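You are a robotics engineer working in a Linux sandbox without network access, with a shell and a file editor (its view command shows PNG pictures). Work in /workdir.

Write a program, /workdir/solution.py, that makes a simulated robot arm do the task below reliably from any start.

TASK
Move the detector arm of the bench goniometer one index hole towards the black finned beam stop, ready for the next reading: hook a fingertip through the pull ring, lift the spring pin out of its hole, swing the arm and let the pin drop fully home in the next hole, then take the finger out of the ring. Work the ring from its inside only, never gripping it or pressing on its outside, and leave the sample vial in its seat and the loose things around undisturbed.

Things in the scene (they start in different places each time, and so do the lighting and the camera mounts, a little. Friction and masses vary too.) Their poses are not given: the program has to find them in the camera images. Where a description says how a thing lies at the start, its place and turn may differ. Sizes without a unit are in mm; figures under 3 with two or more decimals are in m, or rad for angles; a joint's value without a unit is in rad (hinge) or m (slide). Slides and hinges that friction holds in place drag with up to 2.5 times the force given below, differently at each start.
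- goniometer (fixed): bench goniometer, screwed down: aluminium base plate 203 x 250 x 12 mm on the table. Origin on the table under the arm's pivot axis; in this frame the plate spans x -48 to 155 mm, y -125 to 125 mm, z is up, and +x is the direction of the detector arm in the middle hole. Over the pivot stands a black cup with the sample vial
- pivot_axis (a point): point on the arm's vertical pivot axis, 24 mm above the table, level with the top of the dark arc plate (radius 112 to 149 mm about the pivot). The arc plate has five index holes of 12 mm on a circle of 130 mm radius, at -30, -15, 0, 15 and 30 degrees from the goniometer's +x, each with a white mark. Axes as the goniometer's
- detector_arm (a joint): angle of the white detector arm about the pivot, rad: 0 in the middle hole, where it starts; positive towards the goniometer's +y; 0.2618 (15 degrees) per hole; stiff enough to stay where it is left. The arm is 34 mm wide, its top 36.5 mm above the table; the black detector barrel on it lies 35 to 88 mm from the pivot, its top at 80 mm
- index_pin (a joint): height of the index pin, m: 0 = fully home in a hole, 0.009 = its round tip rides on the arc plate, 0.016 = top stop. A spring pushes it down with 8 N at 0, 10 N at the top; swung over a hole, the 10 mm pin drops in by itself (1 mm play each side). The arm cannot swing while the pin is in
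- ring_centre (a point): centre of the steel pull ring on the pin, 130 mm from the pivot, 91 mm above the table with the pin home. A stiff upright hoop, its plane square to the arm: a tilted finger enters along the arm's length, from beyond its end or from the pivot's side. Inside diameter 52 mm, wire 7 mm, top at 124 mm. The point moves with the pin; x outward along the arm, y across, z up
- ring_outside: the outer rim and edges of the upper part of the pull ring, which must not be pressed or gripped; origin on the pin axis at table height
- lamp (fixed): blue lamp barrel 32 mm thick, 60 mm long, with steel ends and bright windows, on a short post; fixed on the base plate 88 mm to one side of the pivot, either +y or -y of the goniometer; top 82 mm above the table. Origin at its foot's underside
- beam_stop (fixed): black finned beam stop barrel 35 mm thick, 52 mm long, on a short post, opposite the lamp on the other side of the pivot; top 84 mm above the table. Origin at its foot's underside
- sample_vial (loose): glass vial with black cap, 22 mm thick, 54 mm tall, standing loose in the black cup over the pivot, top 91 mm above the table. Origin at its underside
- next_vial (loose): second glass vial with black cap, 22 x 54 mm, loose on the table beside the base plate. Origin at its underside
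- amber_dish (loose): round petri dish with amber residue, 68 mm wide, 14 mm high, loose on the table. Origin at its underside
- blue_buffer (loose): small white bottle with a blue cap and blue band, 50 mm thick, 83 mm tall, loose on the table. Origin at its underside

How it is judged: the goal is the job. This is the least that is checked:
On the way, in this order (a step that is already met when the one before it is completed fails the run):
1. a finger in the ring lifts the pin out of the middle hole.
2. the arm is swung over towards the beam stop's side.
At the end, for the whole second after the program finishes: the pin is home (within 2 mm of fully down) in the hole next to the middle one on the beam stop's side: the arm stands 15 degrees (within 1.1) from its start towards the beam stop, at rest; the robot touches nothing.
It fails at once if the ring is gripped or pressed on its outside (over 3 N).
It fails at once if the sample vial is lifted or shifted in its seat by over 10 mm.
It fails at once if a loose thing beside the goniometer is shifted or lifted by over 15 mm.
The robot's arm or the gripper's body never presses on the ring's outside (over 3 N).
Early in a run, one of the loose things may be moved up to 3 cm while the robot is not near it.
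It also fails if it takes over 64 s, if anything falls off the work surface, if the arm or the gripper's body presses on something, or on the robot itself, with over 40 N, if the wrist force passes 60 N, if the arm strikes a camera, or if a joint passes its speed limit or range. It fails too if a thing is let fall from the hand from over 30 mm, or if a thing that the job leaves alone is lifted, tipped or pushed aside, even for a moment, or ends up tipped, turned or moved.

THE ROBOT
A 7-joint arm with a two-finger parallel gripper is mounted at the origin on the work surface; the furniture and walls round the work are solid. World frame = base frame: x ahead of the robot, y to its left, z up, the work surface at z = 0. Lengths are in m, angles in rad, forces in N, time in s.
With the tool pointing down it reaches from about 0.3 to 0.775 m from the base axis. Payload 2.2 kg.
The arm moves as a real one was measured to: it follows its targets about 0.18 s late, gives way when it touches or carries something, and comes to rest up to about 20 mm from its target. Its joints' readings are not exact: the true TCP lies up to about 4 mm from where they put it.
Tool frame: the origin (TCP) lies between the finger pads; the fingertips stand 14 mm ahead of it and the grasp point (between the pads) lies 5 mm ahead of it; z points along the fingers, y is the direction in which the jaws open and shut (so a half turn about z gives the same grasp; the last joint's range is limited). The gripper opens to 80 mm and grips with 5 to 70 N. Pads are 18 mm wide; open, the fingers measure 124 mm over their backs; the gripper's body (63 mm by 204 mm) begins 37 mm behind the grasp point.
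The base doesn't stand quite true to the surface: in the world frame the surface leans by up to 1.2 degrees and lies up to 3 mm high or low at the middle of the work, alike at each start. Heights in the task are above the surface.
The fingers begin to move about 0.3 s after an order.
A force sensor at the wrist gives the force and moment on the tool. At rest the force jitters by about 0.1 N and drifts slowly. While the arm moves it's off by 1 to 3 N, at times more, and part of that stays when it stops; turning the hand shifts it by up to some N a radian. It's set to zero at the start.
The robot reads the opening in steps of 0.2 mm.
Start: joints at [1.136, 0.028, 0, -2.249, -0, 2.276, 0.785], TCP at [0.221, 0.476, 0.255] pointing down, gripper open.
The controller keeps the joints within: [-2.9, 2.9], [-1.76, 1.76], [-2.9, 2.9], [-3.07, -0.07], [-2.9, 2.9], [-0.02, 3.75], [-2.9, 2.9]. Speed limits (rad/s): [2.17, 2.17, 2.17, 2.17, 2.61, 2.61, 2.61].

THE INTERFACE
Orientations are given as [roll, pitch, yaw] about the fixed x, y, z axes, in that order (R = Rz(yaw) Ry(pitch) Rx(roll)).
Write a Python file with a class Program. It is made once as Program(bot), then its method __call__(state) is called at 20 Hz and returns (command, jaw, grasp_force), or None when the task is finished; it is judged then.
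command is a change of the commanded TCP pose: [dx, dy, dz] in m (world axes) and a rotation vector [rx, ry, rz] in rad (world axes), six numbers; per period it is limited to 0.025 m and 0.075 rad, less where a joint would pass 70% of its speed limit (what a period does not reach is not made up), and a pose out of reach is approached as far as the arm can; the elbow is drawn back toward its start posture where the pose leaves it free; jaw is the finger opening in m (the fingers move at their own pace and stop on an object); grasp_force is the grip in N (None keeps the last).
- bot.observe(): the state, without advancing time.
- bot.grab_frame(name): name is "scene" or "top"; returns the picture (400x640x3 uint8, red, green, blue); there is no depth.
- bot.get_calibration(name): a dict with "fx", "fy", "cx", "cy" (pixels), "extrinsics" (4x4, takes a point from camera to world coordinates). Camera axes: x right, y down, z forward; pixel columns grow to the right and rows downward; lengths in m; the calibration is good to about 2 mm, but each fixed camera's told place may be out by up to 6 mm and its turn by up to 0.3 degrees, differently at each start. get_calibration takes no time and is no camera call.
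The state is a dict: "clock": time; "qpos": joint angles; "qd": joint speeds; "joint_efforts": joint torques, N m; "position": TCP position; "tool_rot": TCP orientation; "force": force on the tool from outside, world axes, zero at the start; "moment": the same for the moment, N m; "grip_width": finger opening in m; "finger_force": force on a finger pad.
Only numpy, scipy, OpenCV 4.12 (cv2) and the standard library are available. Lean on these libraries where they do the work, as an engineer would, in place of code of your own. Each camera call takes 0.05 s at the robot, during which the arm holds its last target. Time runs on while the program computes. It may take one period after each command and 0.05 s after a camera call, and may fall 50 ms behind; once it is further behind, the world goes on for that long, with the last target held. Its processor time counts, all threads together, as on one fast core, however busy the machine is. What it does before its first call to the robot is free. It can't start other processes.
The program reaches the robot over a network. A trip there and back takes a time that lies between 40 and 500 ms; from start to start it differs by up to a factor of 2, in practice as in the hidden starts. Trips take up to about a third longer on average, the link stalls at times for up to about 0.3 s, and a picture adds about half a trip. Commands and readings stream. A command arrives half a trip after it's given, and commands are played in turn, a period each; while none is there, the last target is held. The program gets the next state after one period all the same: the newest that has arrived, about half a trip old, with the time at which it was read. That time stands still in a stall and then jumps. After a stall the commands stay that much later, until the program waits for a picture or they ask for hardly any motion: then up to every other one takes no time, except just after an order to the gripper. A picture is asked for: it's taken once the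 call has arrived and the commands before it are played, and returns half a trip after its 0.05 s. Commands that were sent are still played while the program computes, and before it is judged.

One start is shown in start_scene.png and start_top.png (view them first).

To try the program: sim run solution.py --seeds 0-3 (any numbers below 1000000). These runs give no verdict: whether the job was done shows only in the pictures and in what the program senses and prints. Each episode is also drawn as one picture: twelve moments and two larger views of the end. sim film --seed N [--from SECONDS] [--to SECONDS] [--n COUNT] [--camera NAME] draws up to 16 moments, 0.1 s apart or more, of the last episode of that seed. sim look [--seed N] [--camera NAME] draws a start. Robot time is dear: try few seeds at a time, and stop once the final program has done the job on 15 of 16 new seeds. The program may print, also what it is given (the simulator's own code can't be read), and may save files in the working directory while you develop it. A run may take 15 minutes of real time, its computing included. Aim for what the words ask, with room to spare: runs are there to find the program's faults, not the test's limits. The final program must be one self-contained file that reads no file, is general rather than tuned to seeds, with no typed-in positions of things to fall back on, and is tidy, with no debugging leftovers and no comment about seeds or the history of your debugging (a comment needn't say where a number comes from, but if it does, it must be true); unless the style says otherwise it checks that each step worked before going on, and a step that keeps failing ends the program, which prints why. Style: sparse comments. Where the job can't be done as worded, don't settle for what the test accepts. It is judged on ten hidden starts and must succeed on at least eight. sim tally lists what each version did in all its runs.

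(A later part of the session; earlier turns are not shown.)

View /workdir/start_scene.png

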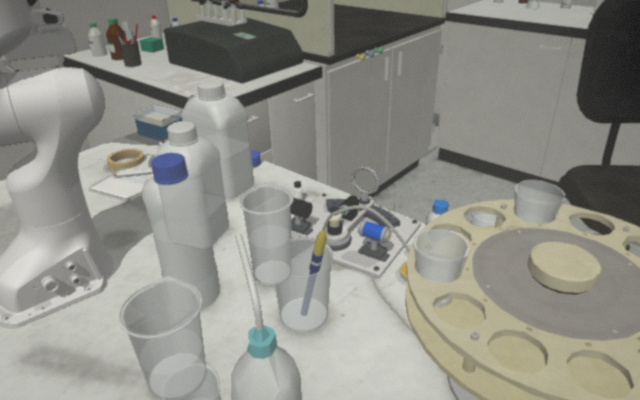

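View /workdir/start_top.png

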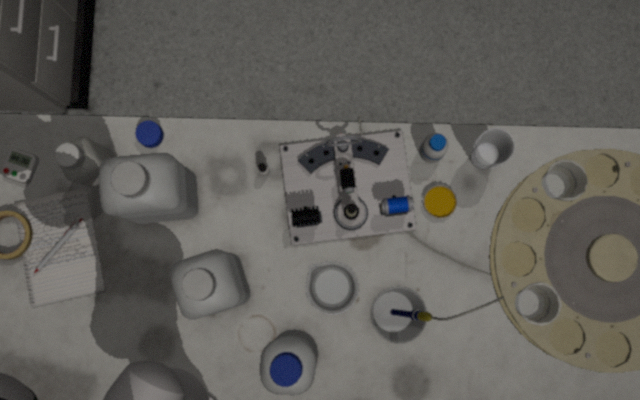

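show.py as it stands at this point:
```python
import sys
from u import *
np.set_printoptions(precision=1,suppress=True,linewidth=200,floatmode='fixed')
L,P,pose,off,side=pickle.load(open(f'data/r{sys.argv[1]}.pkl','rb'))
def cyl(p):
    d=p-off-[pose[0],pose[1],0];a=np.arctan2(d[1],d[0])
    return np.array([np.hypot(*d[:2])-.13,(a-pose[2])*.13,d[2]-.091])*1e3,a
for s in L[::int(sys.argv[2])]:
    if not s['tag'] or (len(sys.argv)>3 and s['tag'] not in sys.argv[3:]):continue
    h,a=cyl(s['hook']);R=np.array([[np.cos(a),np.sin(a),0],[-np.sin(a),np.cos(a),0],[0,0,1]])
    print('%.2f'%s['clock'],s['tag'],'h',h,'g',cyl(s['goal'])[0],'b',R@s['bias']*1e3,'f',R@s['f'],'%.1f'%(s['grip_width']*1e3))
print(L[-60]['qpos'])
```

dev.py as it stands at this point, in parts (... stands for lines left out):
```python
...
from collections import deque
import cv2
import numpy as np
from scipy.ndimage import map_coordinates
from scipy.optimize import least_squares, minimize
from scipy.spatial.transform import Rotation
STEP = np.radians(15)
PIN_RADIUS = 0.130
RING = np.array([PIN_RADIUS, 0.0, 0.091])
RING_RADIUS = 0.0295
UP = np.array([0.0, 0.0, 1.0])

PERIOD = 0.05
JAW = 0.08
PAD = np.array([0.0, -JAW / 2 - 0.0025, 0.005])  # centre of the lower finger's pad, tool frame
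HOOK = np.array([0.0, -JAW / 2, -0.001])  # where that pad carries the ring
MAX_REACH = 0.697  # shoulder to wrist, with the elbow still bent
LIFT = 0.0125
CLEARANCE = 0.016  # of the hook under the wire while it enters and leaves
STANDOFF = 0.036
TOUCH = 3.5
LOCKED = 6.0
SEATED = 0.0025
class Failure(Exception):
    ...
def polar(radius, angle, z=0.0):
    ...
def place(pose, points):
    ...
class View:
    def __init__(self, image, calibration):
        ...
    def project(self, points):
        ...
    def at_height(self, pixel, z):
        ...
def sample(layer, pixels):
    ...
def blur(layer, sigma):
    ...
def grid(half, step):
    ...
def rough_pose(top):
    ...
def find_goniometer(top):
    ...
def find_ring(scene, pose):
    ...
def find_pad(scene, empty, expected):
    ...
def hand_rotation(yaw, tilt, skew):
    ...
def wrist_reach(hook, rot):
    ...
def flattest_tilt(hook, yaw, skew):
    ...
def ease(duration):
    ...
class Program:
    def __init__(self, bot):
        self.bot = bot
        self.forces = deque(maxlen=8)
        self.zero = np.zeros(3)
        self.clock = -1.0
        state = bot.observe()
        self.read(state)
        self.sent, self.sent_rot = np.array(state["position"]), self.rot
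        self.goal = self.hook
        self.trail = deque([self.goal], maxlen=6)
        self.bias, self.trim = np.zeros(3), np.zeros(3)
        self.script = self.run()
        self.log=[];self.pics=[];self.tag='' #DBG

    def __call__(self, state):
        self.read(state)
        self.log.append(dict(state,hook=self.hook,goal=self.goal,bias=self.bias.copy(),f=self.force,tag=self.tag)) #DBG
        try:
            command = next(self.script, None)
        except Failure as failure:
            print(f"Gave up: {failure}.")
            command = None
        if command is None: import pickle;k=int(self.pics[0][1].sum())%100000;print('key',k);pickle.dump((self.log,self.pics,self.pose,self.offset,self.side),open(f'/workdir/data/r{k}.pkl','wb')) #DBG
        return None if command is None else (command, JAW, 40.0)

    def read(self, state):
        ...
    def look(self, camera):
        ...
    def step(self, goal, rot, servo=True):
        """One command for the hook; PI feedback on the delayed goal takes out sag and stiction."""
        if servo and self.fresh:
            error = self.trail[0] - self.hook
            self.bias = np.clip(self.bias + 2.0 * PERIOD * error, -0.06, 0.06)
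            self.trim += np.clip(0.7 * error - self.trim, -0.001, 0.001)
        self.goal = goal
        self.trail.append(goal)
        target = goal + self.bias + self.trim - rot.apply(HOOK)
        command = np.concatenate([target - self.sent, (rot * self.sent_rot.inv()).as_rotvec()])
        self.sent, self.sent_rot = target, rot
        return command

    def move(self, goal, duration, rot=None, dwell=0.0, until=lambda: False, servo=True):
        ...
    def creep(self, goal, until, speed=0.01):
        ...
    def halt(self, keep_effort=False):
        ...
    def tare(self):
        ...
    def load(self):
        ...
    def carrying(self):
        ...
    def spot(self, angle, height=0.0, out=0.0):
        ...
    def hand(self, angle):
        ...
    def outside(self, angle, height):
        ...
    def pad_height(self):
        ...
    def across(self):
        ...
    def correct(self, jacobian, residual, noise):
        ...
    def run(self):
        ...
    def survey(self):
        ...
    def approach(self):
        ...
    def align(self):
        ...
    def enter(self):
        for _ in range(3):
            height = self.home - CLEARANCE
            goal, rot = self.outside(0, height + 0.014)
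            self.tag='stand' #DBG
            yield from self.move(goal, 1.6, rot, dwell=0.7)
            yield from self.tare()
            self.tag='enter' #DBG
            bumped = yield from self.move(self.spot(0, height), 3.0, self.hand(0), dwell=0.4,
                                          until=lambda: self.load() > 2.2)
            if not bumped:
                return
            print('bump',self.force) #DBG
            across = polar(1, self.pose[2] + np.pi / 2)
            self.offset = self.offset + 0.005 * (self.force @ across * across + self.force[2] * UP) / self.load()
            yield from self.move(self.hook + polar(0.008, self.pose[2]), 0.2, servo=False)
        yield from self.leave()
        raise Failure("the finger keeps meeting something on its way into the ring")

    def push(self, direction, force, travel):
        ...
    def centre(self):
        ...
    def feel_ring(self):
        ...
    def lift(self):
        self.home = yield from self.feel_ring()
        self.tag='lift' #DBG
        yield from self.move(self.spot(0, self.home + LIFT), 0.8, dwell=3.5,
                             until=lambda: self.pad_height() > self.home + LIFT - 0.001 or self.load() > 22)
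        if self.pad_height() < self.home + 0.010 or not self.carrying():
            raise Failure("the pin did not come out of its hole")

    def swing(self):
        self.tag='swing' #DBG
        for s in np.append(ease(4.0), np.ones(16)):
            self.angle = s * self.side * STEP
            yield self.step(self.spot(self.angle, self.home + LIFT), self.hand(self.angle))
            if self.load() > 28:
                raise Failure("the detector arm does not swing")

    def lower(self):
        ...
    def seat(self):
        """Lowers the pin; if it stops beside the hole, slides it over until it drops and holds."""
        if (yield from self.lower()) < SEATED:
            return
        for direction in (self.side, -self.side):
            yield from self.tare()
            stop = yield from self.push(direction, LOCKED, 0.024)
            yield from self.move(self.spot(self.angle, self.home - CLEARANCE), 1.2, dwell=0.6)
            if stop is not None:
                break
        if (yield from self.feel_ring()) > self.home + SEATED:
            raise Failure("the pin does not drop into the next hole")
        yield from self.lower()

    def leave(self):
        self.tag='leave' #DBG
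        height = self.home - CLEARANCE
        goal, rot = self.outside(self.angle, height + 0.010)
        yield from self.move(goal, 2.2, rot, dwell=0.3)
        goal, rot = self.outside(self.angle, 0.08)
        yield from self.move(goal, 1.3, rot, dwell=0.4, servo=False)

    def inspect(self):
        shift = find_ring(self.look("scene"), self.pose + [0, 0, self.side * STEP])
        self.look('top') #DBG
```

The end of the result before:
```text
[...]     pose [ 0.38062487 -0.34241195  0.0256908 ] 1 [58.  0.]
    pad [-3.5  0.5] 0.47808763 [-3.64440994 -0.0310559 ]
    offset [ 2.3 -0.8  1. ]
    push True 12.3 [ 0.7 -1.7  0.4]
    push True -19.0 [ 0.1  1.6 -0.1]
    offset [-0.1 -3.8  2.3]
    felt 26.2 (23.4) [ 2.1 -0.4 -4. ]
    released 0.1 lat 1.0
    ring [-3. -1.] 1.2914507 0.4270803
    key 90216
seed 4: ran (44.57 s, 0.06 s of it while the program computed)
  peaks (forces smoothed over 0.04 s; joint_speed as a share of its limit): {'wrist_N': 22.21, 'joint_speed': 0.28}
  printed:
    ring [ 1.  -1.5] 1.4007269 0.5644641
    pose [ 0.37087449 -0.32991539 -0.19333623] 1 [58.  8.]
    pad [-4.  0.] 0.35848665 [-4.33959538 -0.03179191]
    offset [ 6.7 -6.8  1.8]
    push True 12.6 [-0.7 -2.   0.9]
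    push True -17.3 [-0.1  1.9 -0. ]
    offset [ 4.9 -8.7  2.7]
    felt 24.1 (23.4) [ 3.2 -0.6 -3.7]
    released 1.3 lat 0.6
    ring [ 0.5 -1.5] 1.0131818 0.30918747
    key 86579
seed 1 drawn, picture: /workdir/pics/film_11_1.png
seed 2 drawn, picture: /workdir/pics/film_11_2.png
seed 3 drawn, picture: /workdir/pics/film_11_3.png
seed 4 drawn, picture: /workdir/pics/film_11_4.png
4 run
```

```bash
cd /workdir; python3 show.py 86579 3 enter push touch lift swing lower leave| cut -d' ' -f1-60 | sed 's/ g \[[^]]*\]//'
```

View /workdir/pics/film_11_1.png

```text
13.00 enter h [39.1  1.1 19.7] b [ 5.6 -3.0  1.1] f [-0.0 -0.1  0.1] 79.9
13.16 enter h [39.1  1.1 19.7] b [ 5.1 -2.8  1.3] f [-0.0  0.0 -0.0] 79.9
13.31 enter h [39.1  1.1 19.7] b [ 4.5 -2.6  1.6] f [-0.1  0.1  0.1] 79.9
13.46 enter h [39.1  1.1 19.7] b [ 3.9 -2.4  1.8] f [0.0 0.1 0.2] 79.9
13.61 enter h [39.1  1.1 19.7] b [ 3.2 -2.1  1.9] f [-0.0  0.0  0.1] 79.9
13.76 enter h [38.7  1.1 19.2] b [ 2.1 -1.9  2.0] f [-0.0 -0.0  0.2] 79.9
13.91 enter h [36.7  1.2 17.2] b [ 0.8 -1.7  2.1] f [ 0.3 -0.1  0.0] 79.9
14.05 enter h [33.8  1.4 14.4] b [-0.3 -1.5  2.7] f [0.1 0.0 0.4] 79.9
14.21 enter h [31.0  1.4 12.4] b [-1.1 -1.4  4.0] f [ 0.3 -0.2 -0.0] 79.9
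14.36 enter h [28.7  1.1 12.8] b [-2.0 -1.3  5.3] f [ 0.0 -0.2 -0.2] 79.9
14.51 enter h [25.7  0.9 14.3] b [-2.8 -1.0  6.0] f [ 0.4 -0.5  0.4] 79.9
14.66 enter h [22.2  0.8 14.1] b [-3.6 -0.7  6.0] f [ 0.4 -0.3  0.4] 79.9
14.81 enter h [18.3  0.8 12.1] b [-4.0 -0.3  6.0] f [ 0.3 -0.8  0.1] 79.9
14.96 enter h [14.6  1.0 10.5] b [-4.2  0.1  6.3] f [ 0.3 -0.5 -0.5] 79.9
15.11 enter h [11.7  1.8 10.5] b [-4.1  0.3  6.6] f [ 0.1 -0.7 -0.4] 79.9
15.25 enter h [ 9.7  2.6 11.4] b [-4.0  0.3  6.5] f [ 0.5 -0.4 -0.2] 79.9
15.42 enter h [ 7.5  3.0 11.6] b [-4.1  0.1  5.8] f [ 0.3 -0.4  0.1] 79.9
15.56 enter h [ 5.3  2.8 10.6] b [-4.1 -0.2  4.9] f [ 0.2 -0.5 -0.2] 79.9
15.71 enter h [3.3 2.8 8.5] b [-4.0 -0.5  4.3] f [ 0.1 -0.6 -0.0] 79.9
15.86 enter h [1.8 2.8 6.7] b [-3.9 -0.7  4.2] f [-0.1 -0.4  0.1] 79.9
15.98 enter h [0.8 2.9 6.1] b [-3.6 -0.9  4.3] f [-0.0 -0.3 -0.3] 79.9
16.16 enter h [0.1 2.9 6.4] b [-3.4 -1.1  4.4] f [ 0.0 -0.3 -0.2] 79.9
16.31 enter h [-0.1  2.9  6.5] b [-3.0 -1.3  4.4] f [-0.2 -0.5 -0.3] 79.9
16.46 enter h [-0.2  2.9  6.5] b [-2.8 -1.4  4.4] f [-0.3 -0.5 -0.2] 79.9
16.61 enter h [-0.3  3.0  6.6] b [-2.8 -1.4  4.4] f [-0.2 -0.5 -0.2] 79.9
16.76 enter h [-0.3  3.0  6.6] b [-2.8 -1.4  4.4] f [-0.1 -0.3 -0.2] 79.9
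16.90 push h [-0.3  3.0  6.6] b [-2.6 -1.5  4.4] f [ 0.0 -0.0  0.0] 79.9
17.06 push h [-0.3  3.0  6.6] b [-2.1 -1.7  4.3] f [-0.1 -0.0 -0.0] 79.9
17.21 push h [-0.4  3.0  6.6] b [-1.6 -2.0  4.3] f [-0.1 -0.0 -0.0] 79.9
17.36 push h [-0.4  3.5  6.7] b [-1.1 -2.0  4.3] f [-0.1  0.0  0.0] 79.9
17.51 push h [-0.1  4.7  6.8] b [-0.6 -1.7  4.2] f [ 0.3 -0.0 -0.0] 79.9
17.65 push h [0.5 6.5 6.9] b [-0.2 -1.5  4.1] f [0.4 0.1 0.1] 79.9
17.81 push h [1.3 8.6 7.0] b [ 0.0 -1.4  4.0] f [0.5 0.2 0.1] 79.9
17.96 push h [ 2.0 10.0  7.0] b [ 0.0 -1.4  3.8] f [ 0.2  0.4 -0.1] 79.9
18.11 push h [ 2.4 10.8  7.0] b [-0.1 -1.3  3.7] f [0.3 0.0 0.1] 79.9
18.26 push h [ 2.7 11.4  7.0] b [-0.2 -0.9  3.5] f [ 0.2 -0.3 -0.1] 79.9
18.40 push h [ 3.3 12.5  7.0] b [-0.5 -0.4  3.3] f [ 0.3 -0.4 -0.1] 79.9
18.56 push h [ 4.2 14.2  6.9] b [-0.9  0.3  3.2] f [-0.2 -1.3  0.4] 79.9
18.70 push h [ 4.1 14.4  6.7] b [-1.1  0.5  3.1] f [-0.4 -2.0  1.1] 79.9
18.85 push h [ 3.8 15.2  6.1] b [-1.0  0.4  3.3] f [ 0.1 -1.6  1.2] 79.9
19.01 push h [ 3.5 14.6  6.4] b [-0.9  0.1  3.4] f [ 0.2 -0.4  0.3] 79.9
19.16 push h [ 2.8 13.3  6.8] b [-0.7 -0.8  3.6] f [ 0.3  0.2 -0.3] 79.9
19.32 push h [1.7 9.0 7.5] b [-0.3 -2.6  3.5] f [ 0.3  0.2 -0.1] 79.9
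19.46 push h [1.4 2.7 7.8] b [ 0.4 -4.2  3.3] f [-0.3  0.3  0.0] 79.9
19.61 push h [ 1.8 -2.9  7.0] b [ 1.2 -4.6  3.1] f [0.1 0.2 0.1] 79.9
19.77 push h [ 2.7 -5.0  5.6] b [ 1.6 -3.9  3.2] f [-0.2  0.0 -0.0] 79.9
19.91 push h [ 3.3 -4.8  5.1] b [ 1.7 -3.4  3.6] f [-0.1  0.3  0.0] 79.9
20.06 push h [ 3.6 -4.7  5.5] b [ 1.7 -3.4  4.1] f [ 0.1  0.2 -0.0] 79.9
20.22 push h [ 3.8 -5.1  6.1] b [ 1.5 -3.8  4.4] f [0.1 0.5 0.1] 79.9
20.36 push h [ 3.5 -6.8  6.9] b [ 1.4 -4.4  4.6] f [0.2 0.2 0.1] 79.9
20.51 push h [ 3.0 -9.2  7.6] b [ 1.5 -4.9  4.5] f [0.3 0.5 0.2] 79.9
20.66 push h [  2.8 -11.6   7.8] b [ 1.7 -5.1  4.2] f [0.1 0.2 0.1] 79.9
20.81 push h [  3.0 -13.3   7.2] b [ 1.9 -5.0  3.9] f [-0.0 -0.1 -0.0] 79.9
20.96 push h [  3.4 -14.3   6.2] b [ 2.0 -5.0  3.9] f [-0.1  0.1  0.1] 79.9
21.11 push h [  3.5 -14.6   6.3] b [ 2.0 -5.2  4.0] f [-0.6  0.8  0.2] 79.9
21.26 push h [  3.5 -14.8   6.3] b [ 2.0 -5.8  4.2] f [-0.6  1.8 -0.0] 79.9
21.41 push h [  3.5 -15.4   6.3] b [ 2.0 -5.8  4.1] f [-0.7  2.4 -0.1] 79.9
21.55 push h [  3.5 -16.1   6.2] b [ 2.0 -5.5  4.1] f [-0.6  1.5  0.3] 79.9
21.71 push h [  3.5 -16.0   6.2] b [ 2.0 -5.0  4.2] f [-0.6  1.1  0.5] 79.9
21.86 push h [  3.8 -15.2   6.2] b [ 1.8 -4.0  4.2] f [-0.3  0.3  0.1] 79.9
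22.02 push h [  4.8 -12.4   6.2] b [ 1.1 -2.6  4.4] f [-0.1  0.4  0.3] 79.9
22.15 push h [ 5.2 -8.4  5.4] b [-0.1 -1.1  4.7] f [ 0.3  0.1 -0.0] 79.9
22.31 push h [ 2.9 -2.7  5.0] b [-1.3 -0.1  5.3] f [ 0.6  0.7 -0.6] 79.9
22.46 push h [0.1 1.0 6.9] b [-1.9  0.0  5.8] f [ 0.1  0.7 -0.2] 79.9
22.61 push h [-1.2  1.4  9.5] b [-1.8 -0.2  5.8] f [ 0.2  0.2 -0.2] 79.9
22.76 push h [-1.1  1.4 10.3] b [-1.8 -0.2  5.8] f [ 0.2  0.0 -0.2] 79.9
22.91 push h [-1.1  1.4 10.3] b [-1.8 -0.2  5.8] f [ 0.2  0.1 -0.3] 79.9
23.06 push h [-1.1  1.4 10.3] b [-1.8 -0.2  5.8] f [ 0.2  0.2 -0.3] 79.9
23.21 touch h [-1.1  1.4 10.3] b [-1.5 -0.6  4.9] f [-0.1  0.0  0.1] 79.9
23.36 touch h [-1.1  1.4 10.3] b [-1.2 -1.1  4.0] f [-0.0  0.0  0.1] 79.9
23.51 touch h [-1.1  1.4 10.3] b [-0.8 -1.5  3.3] f [-0.0 -0.0  0.1] 79.9
23.66 touch h [-1.1  1.4 10.3] b [-0.5 -1.9  3.0] f [-0.0 -0.0  0.1] 79.9
23.81 touch h [-1.1  1.4 10.3] b [-0.1 -2.3  3.2] f [-0.1 -0.1  0.1] 79.9
23.96 touch h [-1.2  1.4 10.3] b [ 0.2 -2.7  3.8] f [-0.1 -0.1  0.1] 79.9
24.11 touch h [-0.9  1.1 11.1] b [ 0.6 -3.1  4.9] f [0.0 0.0 0.1] 79.9
24.26 touch h [-0.2  0.8 13.4] b [ 0.8 -3.4  6.0] f [-0.1  0.0 -0.1] 79.9
24.41 touch h [ 0.8  0.3 16.4] b [ 0.8 -3.6  6.8] f [-0.1  0.2 -0.1] 79.9
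24.56 touch h [ 1.6 -0.0 19.0] b [ 0.4 -3.7  7.1] f [-0.2  0.3 -0.1] 79.9
24.72 touch h [ 2.2 -0.2 20.5] b [-0.1 -3.6  7.3] f [0.0 0.3 0.3] 79.9
24.85 touch h [ 2.4 -0.4 21.3] b [-0.8 -3.6  7.5] f [-0.0  0.1  0.2] 79.9
25.01 touch h [ 2.8 -0.7 22.6] b [-1.5 -3.4  8.0] f [-0.4 -0.1 -0.1] 79.9
25.16 touch h [ 3.2 -0.9 24.6] b [-2.4 -3.2  8.4] f [0.1 0.0 0.0] 79.9
25.31 touch h [ 2.5 -1.0 25.5] b [-3.3 -2.9  8.6] f [ 2.3  0.2 -3.4] 80.1
25.46 lift h [ 2.4 -1.0 25.6] b [-4.1 -2.6  9.2] f [ 3.6  0.0 -3.9] 80.1
25.61 lift h [ 2.4 -1.1 25.8] b [-4.8 -2.3 10.3] f [ 4.0  0.2 -5.2] 80.1
25.76 lift h [ 2.4 -1.0 25.9] b [-5.5 -2.0 11.7] f [ 4.4 -0.0 -6.3] 80.1
25.91 lift h [ 2.3 -1.0 26.0] b [-6.2 -1.7 13.3] f [ 4.8 -0.2 -8.1] 80.1
26.06 lift h [ 2.3 -1.0 26.6] b [-6.9 -1.4 15.2] f [ 5.2 -0.4 -8.9] 80.1
26.21 lift h [ 2.3 -1.0 29.1] b [-7.6 -1.1 17.3] f [ 5.4 -0.6 -9.2] 80.1
26.36 lift h [ 2.2 -1.0 32.5] b [-8.3 -0.8 19.0] f [  5.2  -1.0 -10.0] 80.1
26.51 lift h [ 2.2 -1.0 35.1] b [-8.9 -0.5 19.9] f [ 5.6 -1.3 -9.8] 80.1
26.66 lift h [ 2.1 -0.8 35.4] b [-9.6 -0.2 20.3] f [ 6.4 -1.3 -9.7] 80.1
26.81 lift h [ 2.1 -0.4 34.8] b [-10.2   0.1  20.7] f [ 6.7 -1.2 -9.6] 80.1
26.97 lift h [ 2.0  0.0 34.4] b [-10.8   0.2  21.3] f [ 6.9 -1.0 -9.5] 80.1
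27.11 lift h [ 2.0  0.2 34.6] b [-11.4   0.2  21.9] f [ 7.2 -0.9 -9.7] 80.1
27.26 lift h [ 1.9  0.2 35.3] b [-12.0   0.1  22.5] f [ 7.8 -0.8 -9.5] 80.1
27.41 lift h [ 1.9  0.2 35.9] b [-12.6   0.1  22.8] f [ 8.1 -0.7 -9.5] 80.1
27.57 lift h [ 1.9  0.2 36.1] b [-13.2   0.0  23.0] f [ 8.4 -0.9 -9.5] 80.1
27.71 lift h [ 1.9  0.2 36.1] b [-13.7  -0.0  23.1] f [ 8.8 -0.9 -9.4] 80.1
27.86 lift h [ 1.8  0.2 36.1] b [-14.3  -0.1  23.3] f [ 9.1 -0.9 -9.5] 80.1
28.01 lift h [ 1.8  0.1 36.1] b [-14.9  -0.1  23.4] f [ 9.3 -1.0 -9.6] 80.1
28.16 lift h [ 1.8  0.2 36.1] b [-15.4  -0.2  23.6] f [ 9.6 -1.0 -9.8] 80.1
28.31 lift h [ 1.8  0.2 36.2] b [-15.9  -0.2  23.7] f [10.0 -1.1 -9.9] 80.1
28.46 lift h [ 1.7  0.2 36.4] b [-16.5  -0.3  23.8] f [10.3 -1.1 -9.7] 80.1
28.61 lift h [ 1.7  0.3 36.5] b [-17.0  -0.3  23.8] f [10.5 -1.2 -9.7] 80.1
28.76 lift h [ 1.7  0.3 36.5] b [-17.5  -0.4  23.9] f [10.9 -1.1 -9.8] 80.1
28.91 lift h [ 1.7  0.2 36.5] b [-18.0  -0.5  23.9] f [11.2 -1.1 -9.8] 80.1
29.06 lift h [ 1.6  0.2 36.5] b [-18.5  -0.6  23.9] f [11.4 -1.0 -9.8] 80.1
29.21 lift h [ 1.6  0.2 36.5] b [-19.0  -0.6  23.9] f [11.6 -0.8 -9.8] 80.1
29.36 lift h [ 1.6  0.2 36.6] b [-19.4  -0.7  23.9] f [11.9 -0.9 -9.9] 80.1
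29.51 swing h [ 1.6  0.2 36.6] b [-19.9  -0.8  23.9] f [ 12.1  -0.9 -10.0] 80.1
29.66 swing h [ 1.6  0.2 36.6] b [-20.4  -0.9  23.9] f [ 12.3  -0.8 -10.1] 80.1
29.81 swing h [ 1.5  0.2 36.6] b [-20.9  -0.9  23.9] f [ 12.5  -1.0 -10.1] 80.1
29.96 swing h [ 1.5  0.4 36.6] b [-21.3  -0.9  23.9] f [ 12.7  -1.0 -10.0] 80.1
30.11 swing h [ 1.5  0.8 36.7] b [-21.8  -0.8  23.9] f [ 12.8  -1.0 -10.0] 80.1
30.26 swing h [ 1.5  1.8 36.7] b [-22.3  -0.6  23.9] f [ 13.1  -0.7 -10.1] 80.1
30.41 swing h [ 1.5  3.1 36.7] b [-22.7  -0.4  23.9] f [ 13.0  -0.5 -10.4] 80.1
30.56 swing h [ 1.5  4.6 36.7] b [-23.2  -0.2  23.8] f [ 13.1  -0.5 -10.1] 80.1
30.71 swing h [ 1.5  6.1 36.8] b [-23.6  -0.1  23.8] f [13.2 -0.4 -9.8] 80.1
30.87 swing h [ 1.5  7.7 36.8] b [-24.1  -0.0  23.7] f [13.2 -0.7 -9.5] 80.1
31.01 swing h [ 1.5  9.2 36.8] b [-24.6   0.1  23.7] f [ 13.1  -0.9 -10.0] 80.1
31.16 swing h [ 1.5 11.1 36.8] b [-25.0   0.3  23.6] f [13.5 -0.9 -9.7] 80.1
31.31 swing h [ 1.6 13.3 36.7] b [-25.5   0.5  23.5] f [13.5 -1.2 -9.4] 80.1
31.46 swing h [ 1.6 15.6 36.6] b [-25.9   0.6  23.5] f [13.2 -1.0 -9.5] 80.1
31.61 swing h [ 1.6 17.7 36.6] b [-26.4   0.7  23.5] f [13.1 -1.0 -9.6] 80.1
31.76 swing h [ 1.6 19.8 36.7] b [-26.8   0.7  23.5] f [13.3 -0.6 -9.5] 80.1
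31.91 swing h [ 1.6 21.7 36.7] b [-27.3   0.7  23.4] f [13.6 -0.9 -9.8] 80.1
32.05 swing h [ 1.6 23.6 36.7] b [-27.8   0.7  23.4] f [13.9 -0.7 -9.2] 80.1
32.21 swing h [ 1.7 25.7 36.7] b [-28.3   0.7  23.4] f [13.6 -0.6 -9.7] 80.1
32.36 swing h [ 1.7 27.7 36.7] b [-28.8   0.7  23.4] f [ 14.1  -0.4 -10.0] 80.1
32.51 swing h [ 1.7 29.5 36.7] b [-29.3   0.5  23.4] f [ 13.9  -0.3 -10.1] 80.1
32.66 swing h [ 1.7 31.1 36.7] b [-29.8   0.3  23.3] f [14.2 -0.3 -9.6] 80.1
32.81 swing h [ 1.7 32.4 36.7] b [-30.3  -0.0  23.3] f [14.5 -0.1 -9.3] 80.1
32.96 swing h [ 1.8 33.5 36.6] b [-30.8  -0.3  23.3] f [14.3 -0.5 -9.3] 80.1
33.11 swing h [ 1.8 34.4 36.6] b [-31.4  -0.7  23.3] f [14.7 -0.4 -9.5] 80.1
33.26 swing h [ 1.8 35.2 36.6] b [-31.9  -1.1  23.3] f [15.0 -0.3 -9.5] 80.1
33.41 swing h [ 1.8 35.7 36.6] b [-32.4  -1.6  23.3] f [15.3 -0.1 -9.6] 80.1
33.56 swing h [ 1.8 36.0 36.6] b [-33.0  -2.1  23.3] f [15.6  0.0 -9.6] 80.1
33.71 swing h [ 1.7 35.9 36.5] b [-33.5  -2.7  23.3] f [15.9  0.2 -9.5] 80.1
33.84 swing h [ 1.7 35.9 36.5] b [-34.0  -3.3  23.3] f [16.2  0.5 -9.5] 80.1
33.84 swing h [ 1.7 35.9 36.5] b [-34.2  -3.5  23.3] f [16.3  0.5 -9.6] 80.1
34.16 swing h [ 1.7 35.9 36.6] b [-34.4  -3.7  23.3] f [16.5  0.8 -9.7] 80.1
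34.31 lower h [ 1.7 35.9 36.6] b [-34.9  -4.2  23.3] f [16.7  1.0 -9.5] 80.1
34.46 lower h [ 1.7 35.9 36.6] b [-35.4  -4.8  23.4] f [16.6  1.0 -9.7] 80.1
34.61 lower h [ 1.7 35.8 36.6] b [-35.9  -5.3  23.3] f [16.7  1.2 -9.5] 80.1
34.75 lower h [ 1.7 35.8 36.5] b [-36.4  -5.9  23.0] f [16.8  1.6 -9.5] 80.1
34.90 lower h [ 1.7 35.8 36.0] b [-37.0  -6.4  22.4] f [17.1  1.8 -9.7] 80.1
35.06 lower h [ 1.7 35.8 35.1] b [-37.5  -6.9  21.8] f [17.5  2.1 -9.3] 80.1
35.21 lower h [ 1.6 35.8 34.0] b [-38.0  -7.5  21.0] f [17.7  2.3 -9.0] 80.1
35.36 lower h [ 1.6 35.8 33.0] b [-38.5  -8.0  20.3] f [18.1  2.5 -8.5] 80.1
35.51 lower h [ 1.6 35.7 32.6] b [-38.9  -8.5  19.5] f [18.2  2.8 -7.4] 80.1
35.67 lower h [ 1.6 35.5 32.2] b [-39.4  -9.1  18.5] f [18.4  2.9 -7.4] 80.1
35.81 lower h [ 1.6 35.1 31.2] b [-39.9  -9.6  17.4] f [18.8  3.1 -7.5] 80.1
35.96 lower h [ 1.6 34.8 29.6] b [-40.3  -9.9  16.2] f [19.3  2.7 -7.6] 80.1
36.10 lower h [ 1.6 34.8 28.2] b [-40.8 -10.2  15.3] f [19.7  3.3 -7.5] 80.1
36.26 lower h [ 1.6 34.8 26.8] b [-41.3 -10.4  14.4] f [20.3  3.1 -7.3] 80.1
36.42 lower h [ 1.6 34.7 26.5] b [-41.8 -10.6  13.5] f [20.4  3.4 -5.1] 80.1
36.56 lower h [ 1.6 34.7 26.5] b [-42.2 -10.8  12.4] f [20.3  3.5 -4.7] 80.1
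36.71 lower h [ 1.5 34.7 26.4] b [-42.7 -11.0  11.0] f [20.4  3.8 -3.7] 80.1
36.86 lower h [ 1.2 34.5 26.1] b [-45.5 -12.2  -0.9] f [20.0  3.4 -3.1] 80.1
37.01 lower h [-3.4 33.0 23.9] b [-45.0 -12.5  -0.7] f [10.6  2.1 -3.2] 80.1
37.16 lower h [-25.2  23.5  20.2] b [-40.0 -14.3   0.3] f [8.0 3.9 1.0] 80.1
37.27 lower h [-24.6  24.2  20.2] b [-32.3 -10.9   1.9] f [ 7.4  0.8 -0.5] 80.1
37.27 lower h [-24.6  24.2  20.2] b [-29.7  -9.9   2.3] f [ 7.6  0.8 -0.0] 80.1
37.61 lower h [-24.2  25.5  20.2] b [-24.8  -7.7   2.6] f [ 3.5 -1.5 -2.6] 80.1
37.76 lower h [-24.0  29.2  20.5] b [-17.5  -4.7   2.2] f [ 0.6 -1.5 -1.5] 80.1
37.91 lower h [-23.4  31.8  19.7] b [-10.3  -3.2   1.0] f [-1.0 -0.5 -0.4] 79.9
38.06 lower h [-18.6  34.1  18.1] b [-3.4 -2.6 -0.8] f [-1.3  0.5  0.2] 79.9
38.21 lower h [-9.3 35.1 13.8] b [ 1.4 -2.7 -2.5] f [-1.2  0.5  0.4] 79.9
38.36 lower h [-0.0 34.4  8.1] b [ 3.3 -3.0 -3.3] f [-0.5  0.4  0.2] 79.9
38.52 lower h [ 6.5 33.7  2.0] b [ 2.6 -3.0 -2.6] f [-0.8  1.0  0.1] 79.9
38.66 lower h [ 9.2 33.3 -0.8] b [ 0.3 -2.8 -0.5] f [-0.5  0.5 -0.3] 79.9
38.81 leave h [ 9.6 32.9 -0.5] b [-2.5 -2.6  2.2] f [-1.0  0.9 -0.1] 79.9
38.96 leave h [ 8.7 31.4  0.5] b [-5.3 -2.2  4.7] f [-1.1  0.7 -0.7] 79.9
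39.11 leave h [ 7.6 29.7  4.0] b [-7.7 -1.3  6.7] f [-0.3  0.5  0.1] 79.9
39.26 leave h [ 4.0 29.5  8.7] b [-9.4  0.1  7.6] f [-0.8  0.7 -0.1] 79.9
39.41 leave h [-1.2 30.8 12.5] b [-9.3  1.4  7.3] f [-0.9  0.4  0.4] 79.9
39.56 leave h [-5.2 32.2 14.7] b [-6.8  2.4  6.1] f [-0.9  0.4  0.0] 79.9
39.70 leave h [-4.5 33.9 15.0] b [-2.8  2.9  4.8] f [-0.5  0.4  0.0] 79.9
39.86 leave h [-2.0 37.0 14.8] b [1.9 2.6 3.7] f [-1.0  0.9 -0.1] 79.9
40.01 leave h [ 4.8 38.3 14.6] b [6.6 1.3 3.0] f [-1.2  0.8  0.3] 79.9
40.16 leave h [14.5 37.9 15.4] b [10.0 -0.1  2.6] f [-1.2  0.5 -0.0] 79.9
40.19 leave h [16.9 37.8 15.7] b [11.3 -1.0  2.4] f [-1.1  0.8 -0.1] 79.9
40.47 leave h [36.3 36.1 17.1] b [10.5 -1.6  2.1] f [-0.7  0.5  0.1] 79.9
40.61 leave h [41.1 34.5 16.2] b [ 8.0 -2.0  2.0] f [-0.3  0.5  0.1] 79.9
40.76 leave h [43.9 33.1 15.9] b [ 5.1 -2.0  2.3] f [-0.4  0.6  0.2] 79.9
40.91 leave h [44.4 32.4 15.6] b [ 2.2 -1.5  2.8] f [-0.5  0.4 -0.1] 79.9
41.06 leave h [44.1 31.8 15.9] b [-0.5 -0.8  3.5] f [-0.6  0.6  0.1] 79.9
41.21 leave h [41.6 31.8 15.6] b [-2.1 -0.2  3.9] f [-0.7  0.6 -0.2] 79.9
41.36 leave h [36.2 32.1 16.0] b [-2.1 -0.2  3.9] f [-0.2  0.4 -0.1] 79.9
41.51 leave h [32.6 32.4 17.8] b [-2.1 -0.2  3.9] f [-0.4  0.3 -0.2] 79.9
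41.66 leave h [30.9 33.4 19.8] b [-2.1 -0.1  3.9] f [-0.6  0.5 -0.0] 79.9
41.81 leave h [31.0 34.2 22.6] b [-2.1 -0.1  3.9] f [-0.6  0.7 -0.1] 79.9
41.96 leave h [32.1 34.1 27.8] b [-2.1 -0.1  3.9] f [-1.0  0.4  0.3] 79.9
42.10 leave h [33.6 33.4 35.6] b [-2.1 -0.1  3.9] f [-0.8  0.5 -0.4] 79.9
42.26 leave h [34.4 33.3 47.0] b [-2.1 -0.2  3.9] f [-0.5 -0.0  0.2] 79.9
42.41 leave h [34.6 33.7 58.4] b [-2.1 -0.1  3.9] f [-1.0  0.8  0.1] 79.9
42.56 leave h [34.7 34.2 68.0] b [-2.1 -0.1  3.9] f [-0.5  0.5  0.1] 79.9
42.71 leave h [34.7 34.5 74.6] b [-2.1 -0.1  3.9] f [-0.4  0.2  0.3] 79.9
42.86 leave h [34.7 34.6 77.5] b [-2.1 -0.1  3.9] f [-0.2  0.4  0.2] 79.9
[-0.2  0.9 -0.3 -1.3 -0.4  1.4  1.8]
```

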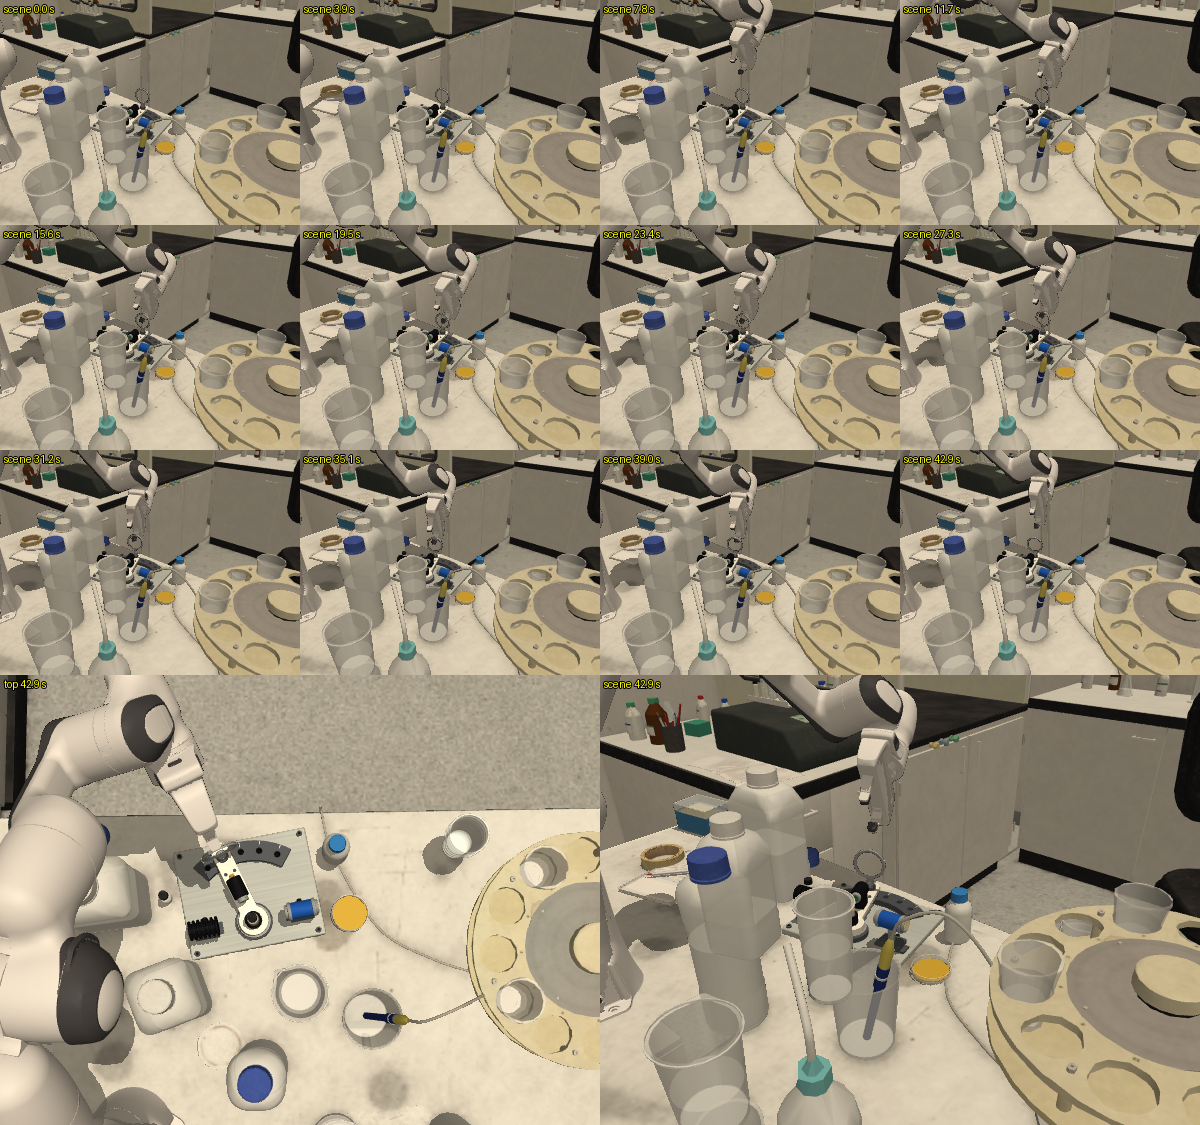

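```bash
cd /workdir; python3 - <<'E'
s=open('dev.py').read()
def rep(a,b):
    global s
    assert a in s,a
    s=s.replace(a,b)
rep("error = self.trail[0] - self.hook\n","error = self.trail[0] - self.hook + self.give()\n")
rep("    def move(",'''    def give(self):
        """In the ring the hook yields to side forces, so the feedback cannot wind up against it."""
        if not self.inside:
            return 0.0
        outward, across = polar(1, self.pose[2] + self.angle), self.across()
        # A slight inward lean under load keeps the wire from sliding down the sloping pad.
        return (self.force @ outward + 0.3 * self.force[2]) / 700 * outward + self.force @ across / 3000 * across

    def move(''')
rep("        self.script = self.run()\n","        self.inside = False\n        self.script = self.run()\n")
rep("            if not bumped:\n","            if not bumped:\n                self.inside = True\n")
rep("""        self.tag='leave' #DBG
""","""        self.tag='leave' #DBG
        self.inside = False
""")
rep("PAD = np.array([0.0,","SIDE_ERROR = -0.007  # mean sideways error of the lower finger, measured by touch\nPAD = np.array([SIDE_ERROR,")
rep("HOOK = np.array([0.0,","HOOK = np.array([SIDE_ERROR,")
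rep("""        yield from self.move(self.spot(0, self.home + LIFT), 0.8""","""        contact = self.hook - self.spot(0)
        self.hold = (contact[2] + LIFT, contact @ polar(1, self.pose[2]))
        yield from self.move(self.spot(0, *self.hold), 0.8""")
rep("self.spot(self.angle, self.home + LIFT)","self.spot(self.angle, *self.hold)")
rep("""        self.look('top') #DBG
""","""        self.look('top') #DBG
        if shift is None or self.ring_shift is None:
            print("Done by touch; the camera could not confirm it.")
        elif np.linalg.norm(shift - self.ring_shift) > 2.5:
            raise Failure("the camera does not show the ring home in the next hole")
        else:
            print("Done: the pin is home in the next hole.")
""")
rep("        if command is None: import","        if command is None: I=[l for l in self.log if l['tag'] in('push','touch','lift','swing','lower')];r=[1e3*(np.hypot(*(l['hook']-self.offset)[:2]-self.pose[:2])-.13) for l in I] or [0];print('radial %.1f..%.1f'%(min(r),max(r)),{t:round(float(max([np.linalg.norm(l['f']) for l in self.log if l['tag']==t] or [0])),1) for t in('stand','enter','push','swing','lower','leave')}) #DBG\n        if command is None: import")
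open('dev.py','w').write(s)
for n,k in(('under',.82),('over',1.15)):
    t=s.replace("self.angle = s * self.side * STEP",f"self.angle = s * self.side * STEP*{k}").replace("""        if (yield from self.lower()) < SEATED:
            return
""","""        h=yield from self.lower()
        self.angle=self.side*STEP
        if h<SEATED: return
""")
    open(n+'.py','w').write(t)
E
sim run dev.py --seeds 4; sim run under.py --seeds 6; sim run over.py --seeds 11
```

```text
seed 4: ran (42.57 s, 0.19 s of it while the program computed)
  peaks (forces smoothed over 0.04 s; joint_speed as a share of its limit): {'wrist_N': 10.87, 'joint_speed': 0.28}
  printed:
    ring [ 1.  -1.5] 1.4007269 0.5644641
    pose [ 0.37087449 -0.32991539 -0.19333623] 1 [58.  8.]
    pad [-1.5  1. ] 0.3577245 [-1.57887324  0.77323944]
    offset [ 5.2 -1.8  2.3]
    push True 15.5 [ 0.6 -1.8  1.3]
    push True -15.1 [ 0.6  1.5 -0.1]
    offset [ 5.3 -1.6  2.2]
    felt 24.3 (23.4) [ 1.5  0.2 -3.5]
    released 1.0 lat 0.5
    ring [ 0.5 -2. ] 0.94923675 0.33886862
    Done: the pin is home in the next hole.
    radial -3.5..4.6 {'stand': 0.9, 'enter': 0.9, 'push': 2.6, 'swing': 11.2, 'lower': 11.2, 'leave': 1.8}
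    key 86579
seed 4 drawn, picture: /workdir/pics/film_12_4.png
1 run
seed 6: ran (54.25 s, 0.16 s of it while the program computed)
  peaks (forces smoothed over 0.04 s; joint_speed as a share of its limit): {'wrist_N': 13.68, 'joint_speed': 0.26}
  printed:
    ring [-1. -3.] 1.2900889 0.4704765
    pose [ 0.38547268 -0.32613685 -0.06136664] -1 [58. 24.]
    pad [-1.  -0.5] 0.30703652 [-0.74710983 -0.68063584]
    offset [2.7 2.6 2.1]
    push True 17.1 [-0.1 -1.6 -0.4]
    push True -15.7 [-1.4  2.   0.3]
    offset [3.2 3.2 1.8]
    felt 28.0 (23.4) [ 1.6 -0.1 -3.7]
    released 7.8 lat -0.2
    push True -11.3 [1.1 6.3 1.7]
    felt 25.4 (28.0) [ 1.8 -0.7 -3.7]
    released -2.5 lat 1.4
    ring [-1.5 -3. ] 1.2998827 0.54735994
    Done: the pin is home in the next hole.
    radial -5.4..3.7 {'stand': 0.7, 'enter': 0.8, 'push': 6.6, 'swing': 13.7, 'lower': 10.8, 'leave': 1.0}
    key 17177
seed 6 drawn, picture: /workdir/pics/film_13_6.png
1 run
seed 11: ran (57.83 s, 0.18 s of it while the program computed)
  peaks (forces smoothed over 0.04 s; joint_speed as a share of its limit): {'wrist_N': 11.71, 'joint_speed': 0.25}
  printed:
    ring [1. 0.] 0.8455392 0.4301589
    pose [ 0.34204855 -0.2918992  -0.20847186] -1 [58.  0.]
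    pad [-1.  3.] 0.4820474 [-1.11341853  2.87699681]
    offset [ 5.5 -0.3  2.8]
    push True 16.6 [-1.2 -2.1  0.5]
    push True -16.6 [-0.2  1.9  0. ]
    offset [ 5.6 -0.3  2.8]
    felt 22.4 (23.4) [ 0.3 -0.6 -3.8]
    released 7.2 lat -0.1
    push False -20.5 [ 1.9  4.1 -0.1]
    push True 18.0 [-3.5 -5.6  0.7]
    felt 21.2 (22.4) [ 1.9 -1.2 -3.6]
    released -1.2 lat 0.0
    ring [ 1.  -0.5] 0.99498725 0.53008986
    Done: the pin is home in the next hole.
    radial -5.0..4.8 {'stand': 0.8, 'enter': 0.9, 'push': 6.7, 'swing': 11.6, 'lower': 10.5, 'leave': 1.7}
    key 61862
seed 11 drawn, picture: /workdir/pics/film_14_11.png
1 run
```

```bash
cd /workdir; python3 show.py 17177 5 touch lift swing leave| sed 's/ g \[[^]]*\]//'
```

View /workdir/pics/film_13_6.png

```text
23.77 touch h [-0.1  3.3  8.7] b [-2.1  2.5  4.5] f [-0.1  0.0  0.1] 79.9
24.02 touch h [-0.5  3.3  8.6] b [-2.0  0.9  3.9] f [ 0.3  0.1 -0.3] 79.9
24.27 touch h [-1.1  2.1  8.6] b [-1.5 -0.6  3.8] f [ 0.1 -0.0 -0.2] 79.9
24.52 touch h [-1.4  1.4  8.8] b [-0.7 -1.4  5.0] f [ 0.3 -0.2 -0.3] 79.9
24.77 touch h [-0.0  1.2 12.3] b [-0.1 -2.1  6.7] f [-0.3  0.0 -0.1] 79.9
25.02 touch h [ 1.3  0.4 17.0] b [-0.4 -2.6  7.6] f [0.2 0.1 0.1] 79.9
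25.27 touch h [ 1.4  0.0 19.3] b [-0.9 -2.6  7.8] f [0.1 0.3 0.2] 79.9
25.52 touch h [ 1.4 -0.1 21.0] b [-1.5 -2.5  8.5] f [ 0.3  0.4 -0.0] 79.9
25.77 touch h [ 1.7 -0.3 24.9] b [-2.1 -2.4  9.0] f [ 0.2  0.1 -0.2] 79.9
26.01 touch h [ 2.0 -0.4 28.1] b [-2.8 -2.2  8.9] f [-0.0 -0.0 -0.1] 79.9
26.26 touch h [ 2.0 -0.5 28.6] b [-3.8 -2.0  9.0] f [ 0.3  0.1 -0.9] 79.9
26.52 touch h [ 1.7 -0.5 29.0] b [-4.6 -1.7 10.2] f [ 1.6 -0.0 -3.7] 80.1
26.77 lift h [ 1.7 -0.5 29.3] b [-5.2 -1.5 12.5] f [ 1.9 -0.1 -6.2] 80.1
27.01 lift h [ 1.5 -0.4 29.5] b [-6.1 -1.3 15.6] f [ 2.4 -0.4 -9.1] 80.1
27.27 lift h [ 1.7 -0.5 32.4] b [-6.9 -1.2 19.3] f [ 1.5 -0.6 -9.2] 80.1
27.52 lift h [ 1.6 -0.6 37.6] b [-8.1 -1.0 22.4] f [  1.6   0.1 -10.1] 80.1
27.76 lift h [ 1.4 -0.5 40.3] b [-8.5 -0.7 23.6] f [  2.9  -0.4 -10.4] 80.1
28.01 swing h [ 1.5 -0.2 40.4] b [-8.7 -0.6 24.2] f [  2.3  -0.4 -10.0] 80.1
28.26 swing h [ 1.4 -0.2 40.4] b [-9.0 -0.6 24.8] f [  2.5  -0.4 -10.0] 80.1
28.51 swing h [ 1.4 -0.2 40.4] b [-9.2 -0.8 25.4] f [ 2.6 -0.3 -9.9] 80.1
28.77 swing h [ 1.3 -0.2 40.4] b [-9.3 -1.4 25.9] f [  3.1  -0.4 -10.5] 80.1
29.02 swing h [ 1.1 -0.3 40.5] b [-8.7 -2.7 26.5] f [  4.7   0.7 -10.4] 80.1
29.27 swing h [ 1.1 -1.4 43.1] b [-7.1 -4.6 26.7] f [  5.0   1.6 -10.8] 80.1
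29.52 swing h [ 1.4 -6.4 45.7] b [-5.8 -6.3 25.1] f [  5.3   1.8 -10.6] 80.1
29.77 swing h [  1.7 -11.2  43.7] b [-4.0 -6.5 23.3] f [  5.0   1.5 -10.3] 80.1
30.01 swing h [  1.9 -12.7  42.2] b [-3.0 -6.1 22.6] f [ 3.7  2.0 -9.8] 80.1
30.27 swing h [  1.9 -15.0  42.2] b [-2.7 -6.4 22.3] f [  3.7   1.9 -10.3] 80.1
30.52 swing h [  2.0 -18.9  42.4] b [-2.1 -6.6 21.9] f [  3.8   1.8 -10.2] 80.1
30.77 swing h [  2.2 -22.0  42.3] b [-1.8 -6.1 21.5] f [  3.7   1.6 -10.5] 80.1
31.02 swing h [  2.2 -23.4  42.3] b [-1.6 -5.7 21.2] f [ 3.4  1.7 -9.9] 80.1
31.27 swing h [  2.3 -24.8  42.2] b [-1.6 -5.6 20.8] f [  3.1   1.7 -10.0] 80.1
31.52 swing h [  2.4 -26.8  41.9] b [-1.8 -5.5 20.6] f [  3.0   1.4 -10.2] 80.1
31.76 swing h [  2.4 -28.2  41.8] b [-2.1 -5.0 20.4] f [  3.3   1.4 -10.4] 80.1
32.02 swing h [  2.4 -28.3  41.7] b [-2.3 -4.5 20.3] f [  3.2   1.2 -10.3] 80.1
32.26 swing h [  2.4 -28.3  41.6] b [-2.6 -4.1 20.3] f [  3.2   0.8 -10.2] 80.1
32.51 swing h [  2.4 -28.2  41.3] b [-2.7 -3.8 20.3] f [  3.4   0.8 -10.0] 80.1
42.02 touch h [  0.6 -33.7  12.2] b [-2.1  1.4  4.2] f [-0.1 -0.0  0.0] 79.9
42.27 touch h [  0.7 -33.7  12.4] b [-2.4  1.3  4.4] f [-0.1  0.0 -0.1] 79.9
42.52 touch h [  1.2 -33.7  15.0] b [-2.9  1.1  5.3] f [ 0.0  0.1 -0.1] 79.9
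42.77 touch h [  1.1 -33.9  19.1] b [-3.4  1.0  5.7] f [0.4 0.5 0.1] 79.9
43.02 touch h [  0.8 -34.0  21.2] b [-3.6  1.0  5.7] f [0.2 0.2 0.2] 79.9
43.27 touch h [  0.9 -34.1  22.6] b [-3.9  1.1  6.2] f [-0.0  0.3  0.1] 79.9
43.52 touch h [  1.1 -34.1  25.8] b [-4.2  1.1  6.9] f [ 0.5  0.1 -1.4] 80.1
43.59 touch h [  0.8 -34.2  25.8] b [-4.3  1.2  7.3] f [ 2.3  0.4 -2.7] 80.1
44.02 touch h [  0.8 -34.1  25.9] b [-3.9  1.2  9.2] f [ 1.9 -0.1 -3.7] 80.1
48.52 leave h [ -1.8 -34.4   9.2] b [3.8 0.1 0.1] f [-0.5  0.5  0.4] 79.9
48.77 leave h [  0.5 -34.0  11.1] b [4.4 0.2 1.2] f [-0.5  0.3  0.2] 79.9
49.02 leave h [  3.0 -33.6  13.1] b [4.8 0.1 1.6] f [ 0.1  0.4 -0.2] 79.9
49.26 leave h [  5.5 -33.2  15.0] b [ 5.9 -0.2  1.5] f [-0.2  0.3 -0.1] 79.9
49.51 leave h [ 10.3 -33.0  18.1] b [ 8.2 -0.8  1.0] f [-0.4  0.4  0.0] 79.9
49.76 leave h [ 19.0 -33.9  20.6] b [10.4 -1.2 -0.2] f [-0.5 -0.0  0.3] 79.9
50.02 leave h [ 28.5 -34.8  20.0] b [10.9 -0.9 -1.1] f [-0.1  0.3 -0.1] 79.9
50.27 leave h [ 34.2 -34.5  19.1] b [10.3 -0.5 -0.7] f [-0.4  0.5  0.0] 79.9
50.52 leave h [ 37.7 -34.2  18.6] b [ 9.3 -0.4  0.5] f [-0.2  0.6  0.1] 79.9
50.76 leave h [ 39.4 -34.6  18.9] b [ 7.9 -0.2  2.1] f [-0.1  0.2  0.3] 79.9
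51.02 leave h [ 40.4 -34.8  21.5] b [ 7.9 -0.2  2.1] f [-0.2  0.2  0.0] 79.9
51.27 leave h [ 41.3 -34.5  24.0] b [ 7.9 -0.2  2.1] f [-0.2  0.4 -0.4] 79.9
51.52 leave h [ 43.3 -34.5  29.8] b [ 7.9 -0.2  2.1] f [-0.6  0.6 -0.0] 79.9
51.76 leave h [ 45.9 -34.3  43.1] b [ 7.9 -0.2  2.1] f [ 0.5  0.2 -0.1] 79.9
52.01 leave h [ 45.9 -33.8  60.4] b [ 7.9 -0.2  2.1] f [-0.6  0.4  0.5] 79.9
52.27 leave h [ 45.4 -33.4  73.5] b [ 7.9 -0.2  2.1] f [-0.2  0.5  0.1] 79.9
[-0.2  1.1 -0.3 -1.1 -0.4  1.3  1.9]
```

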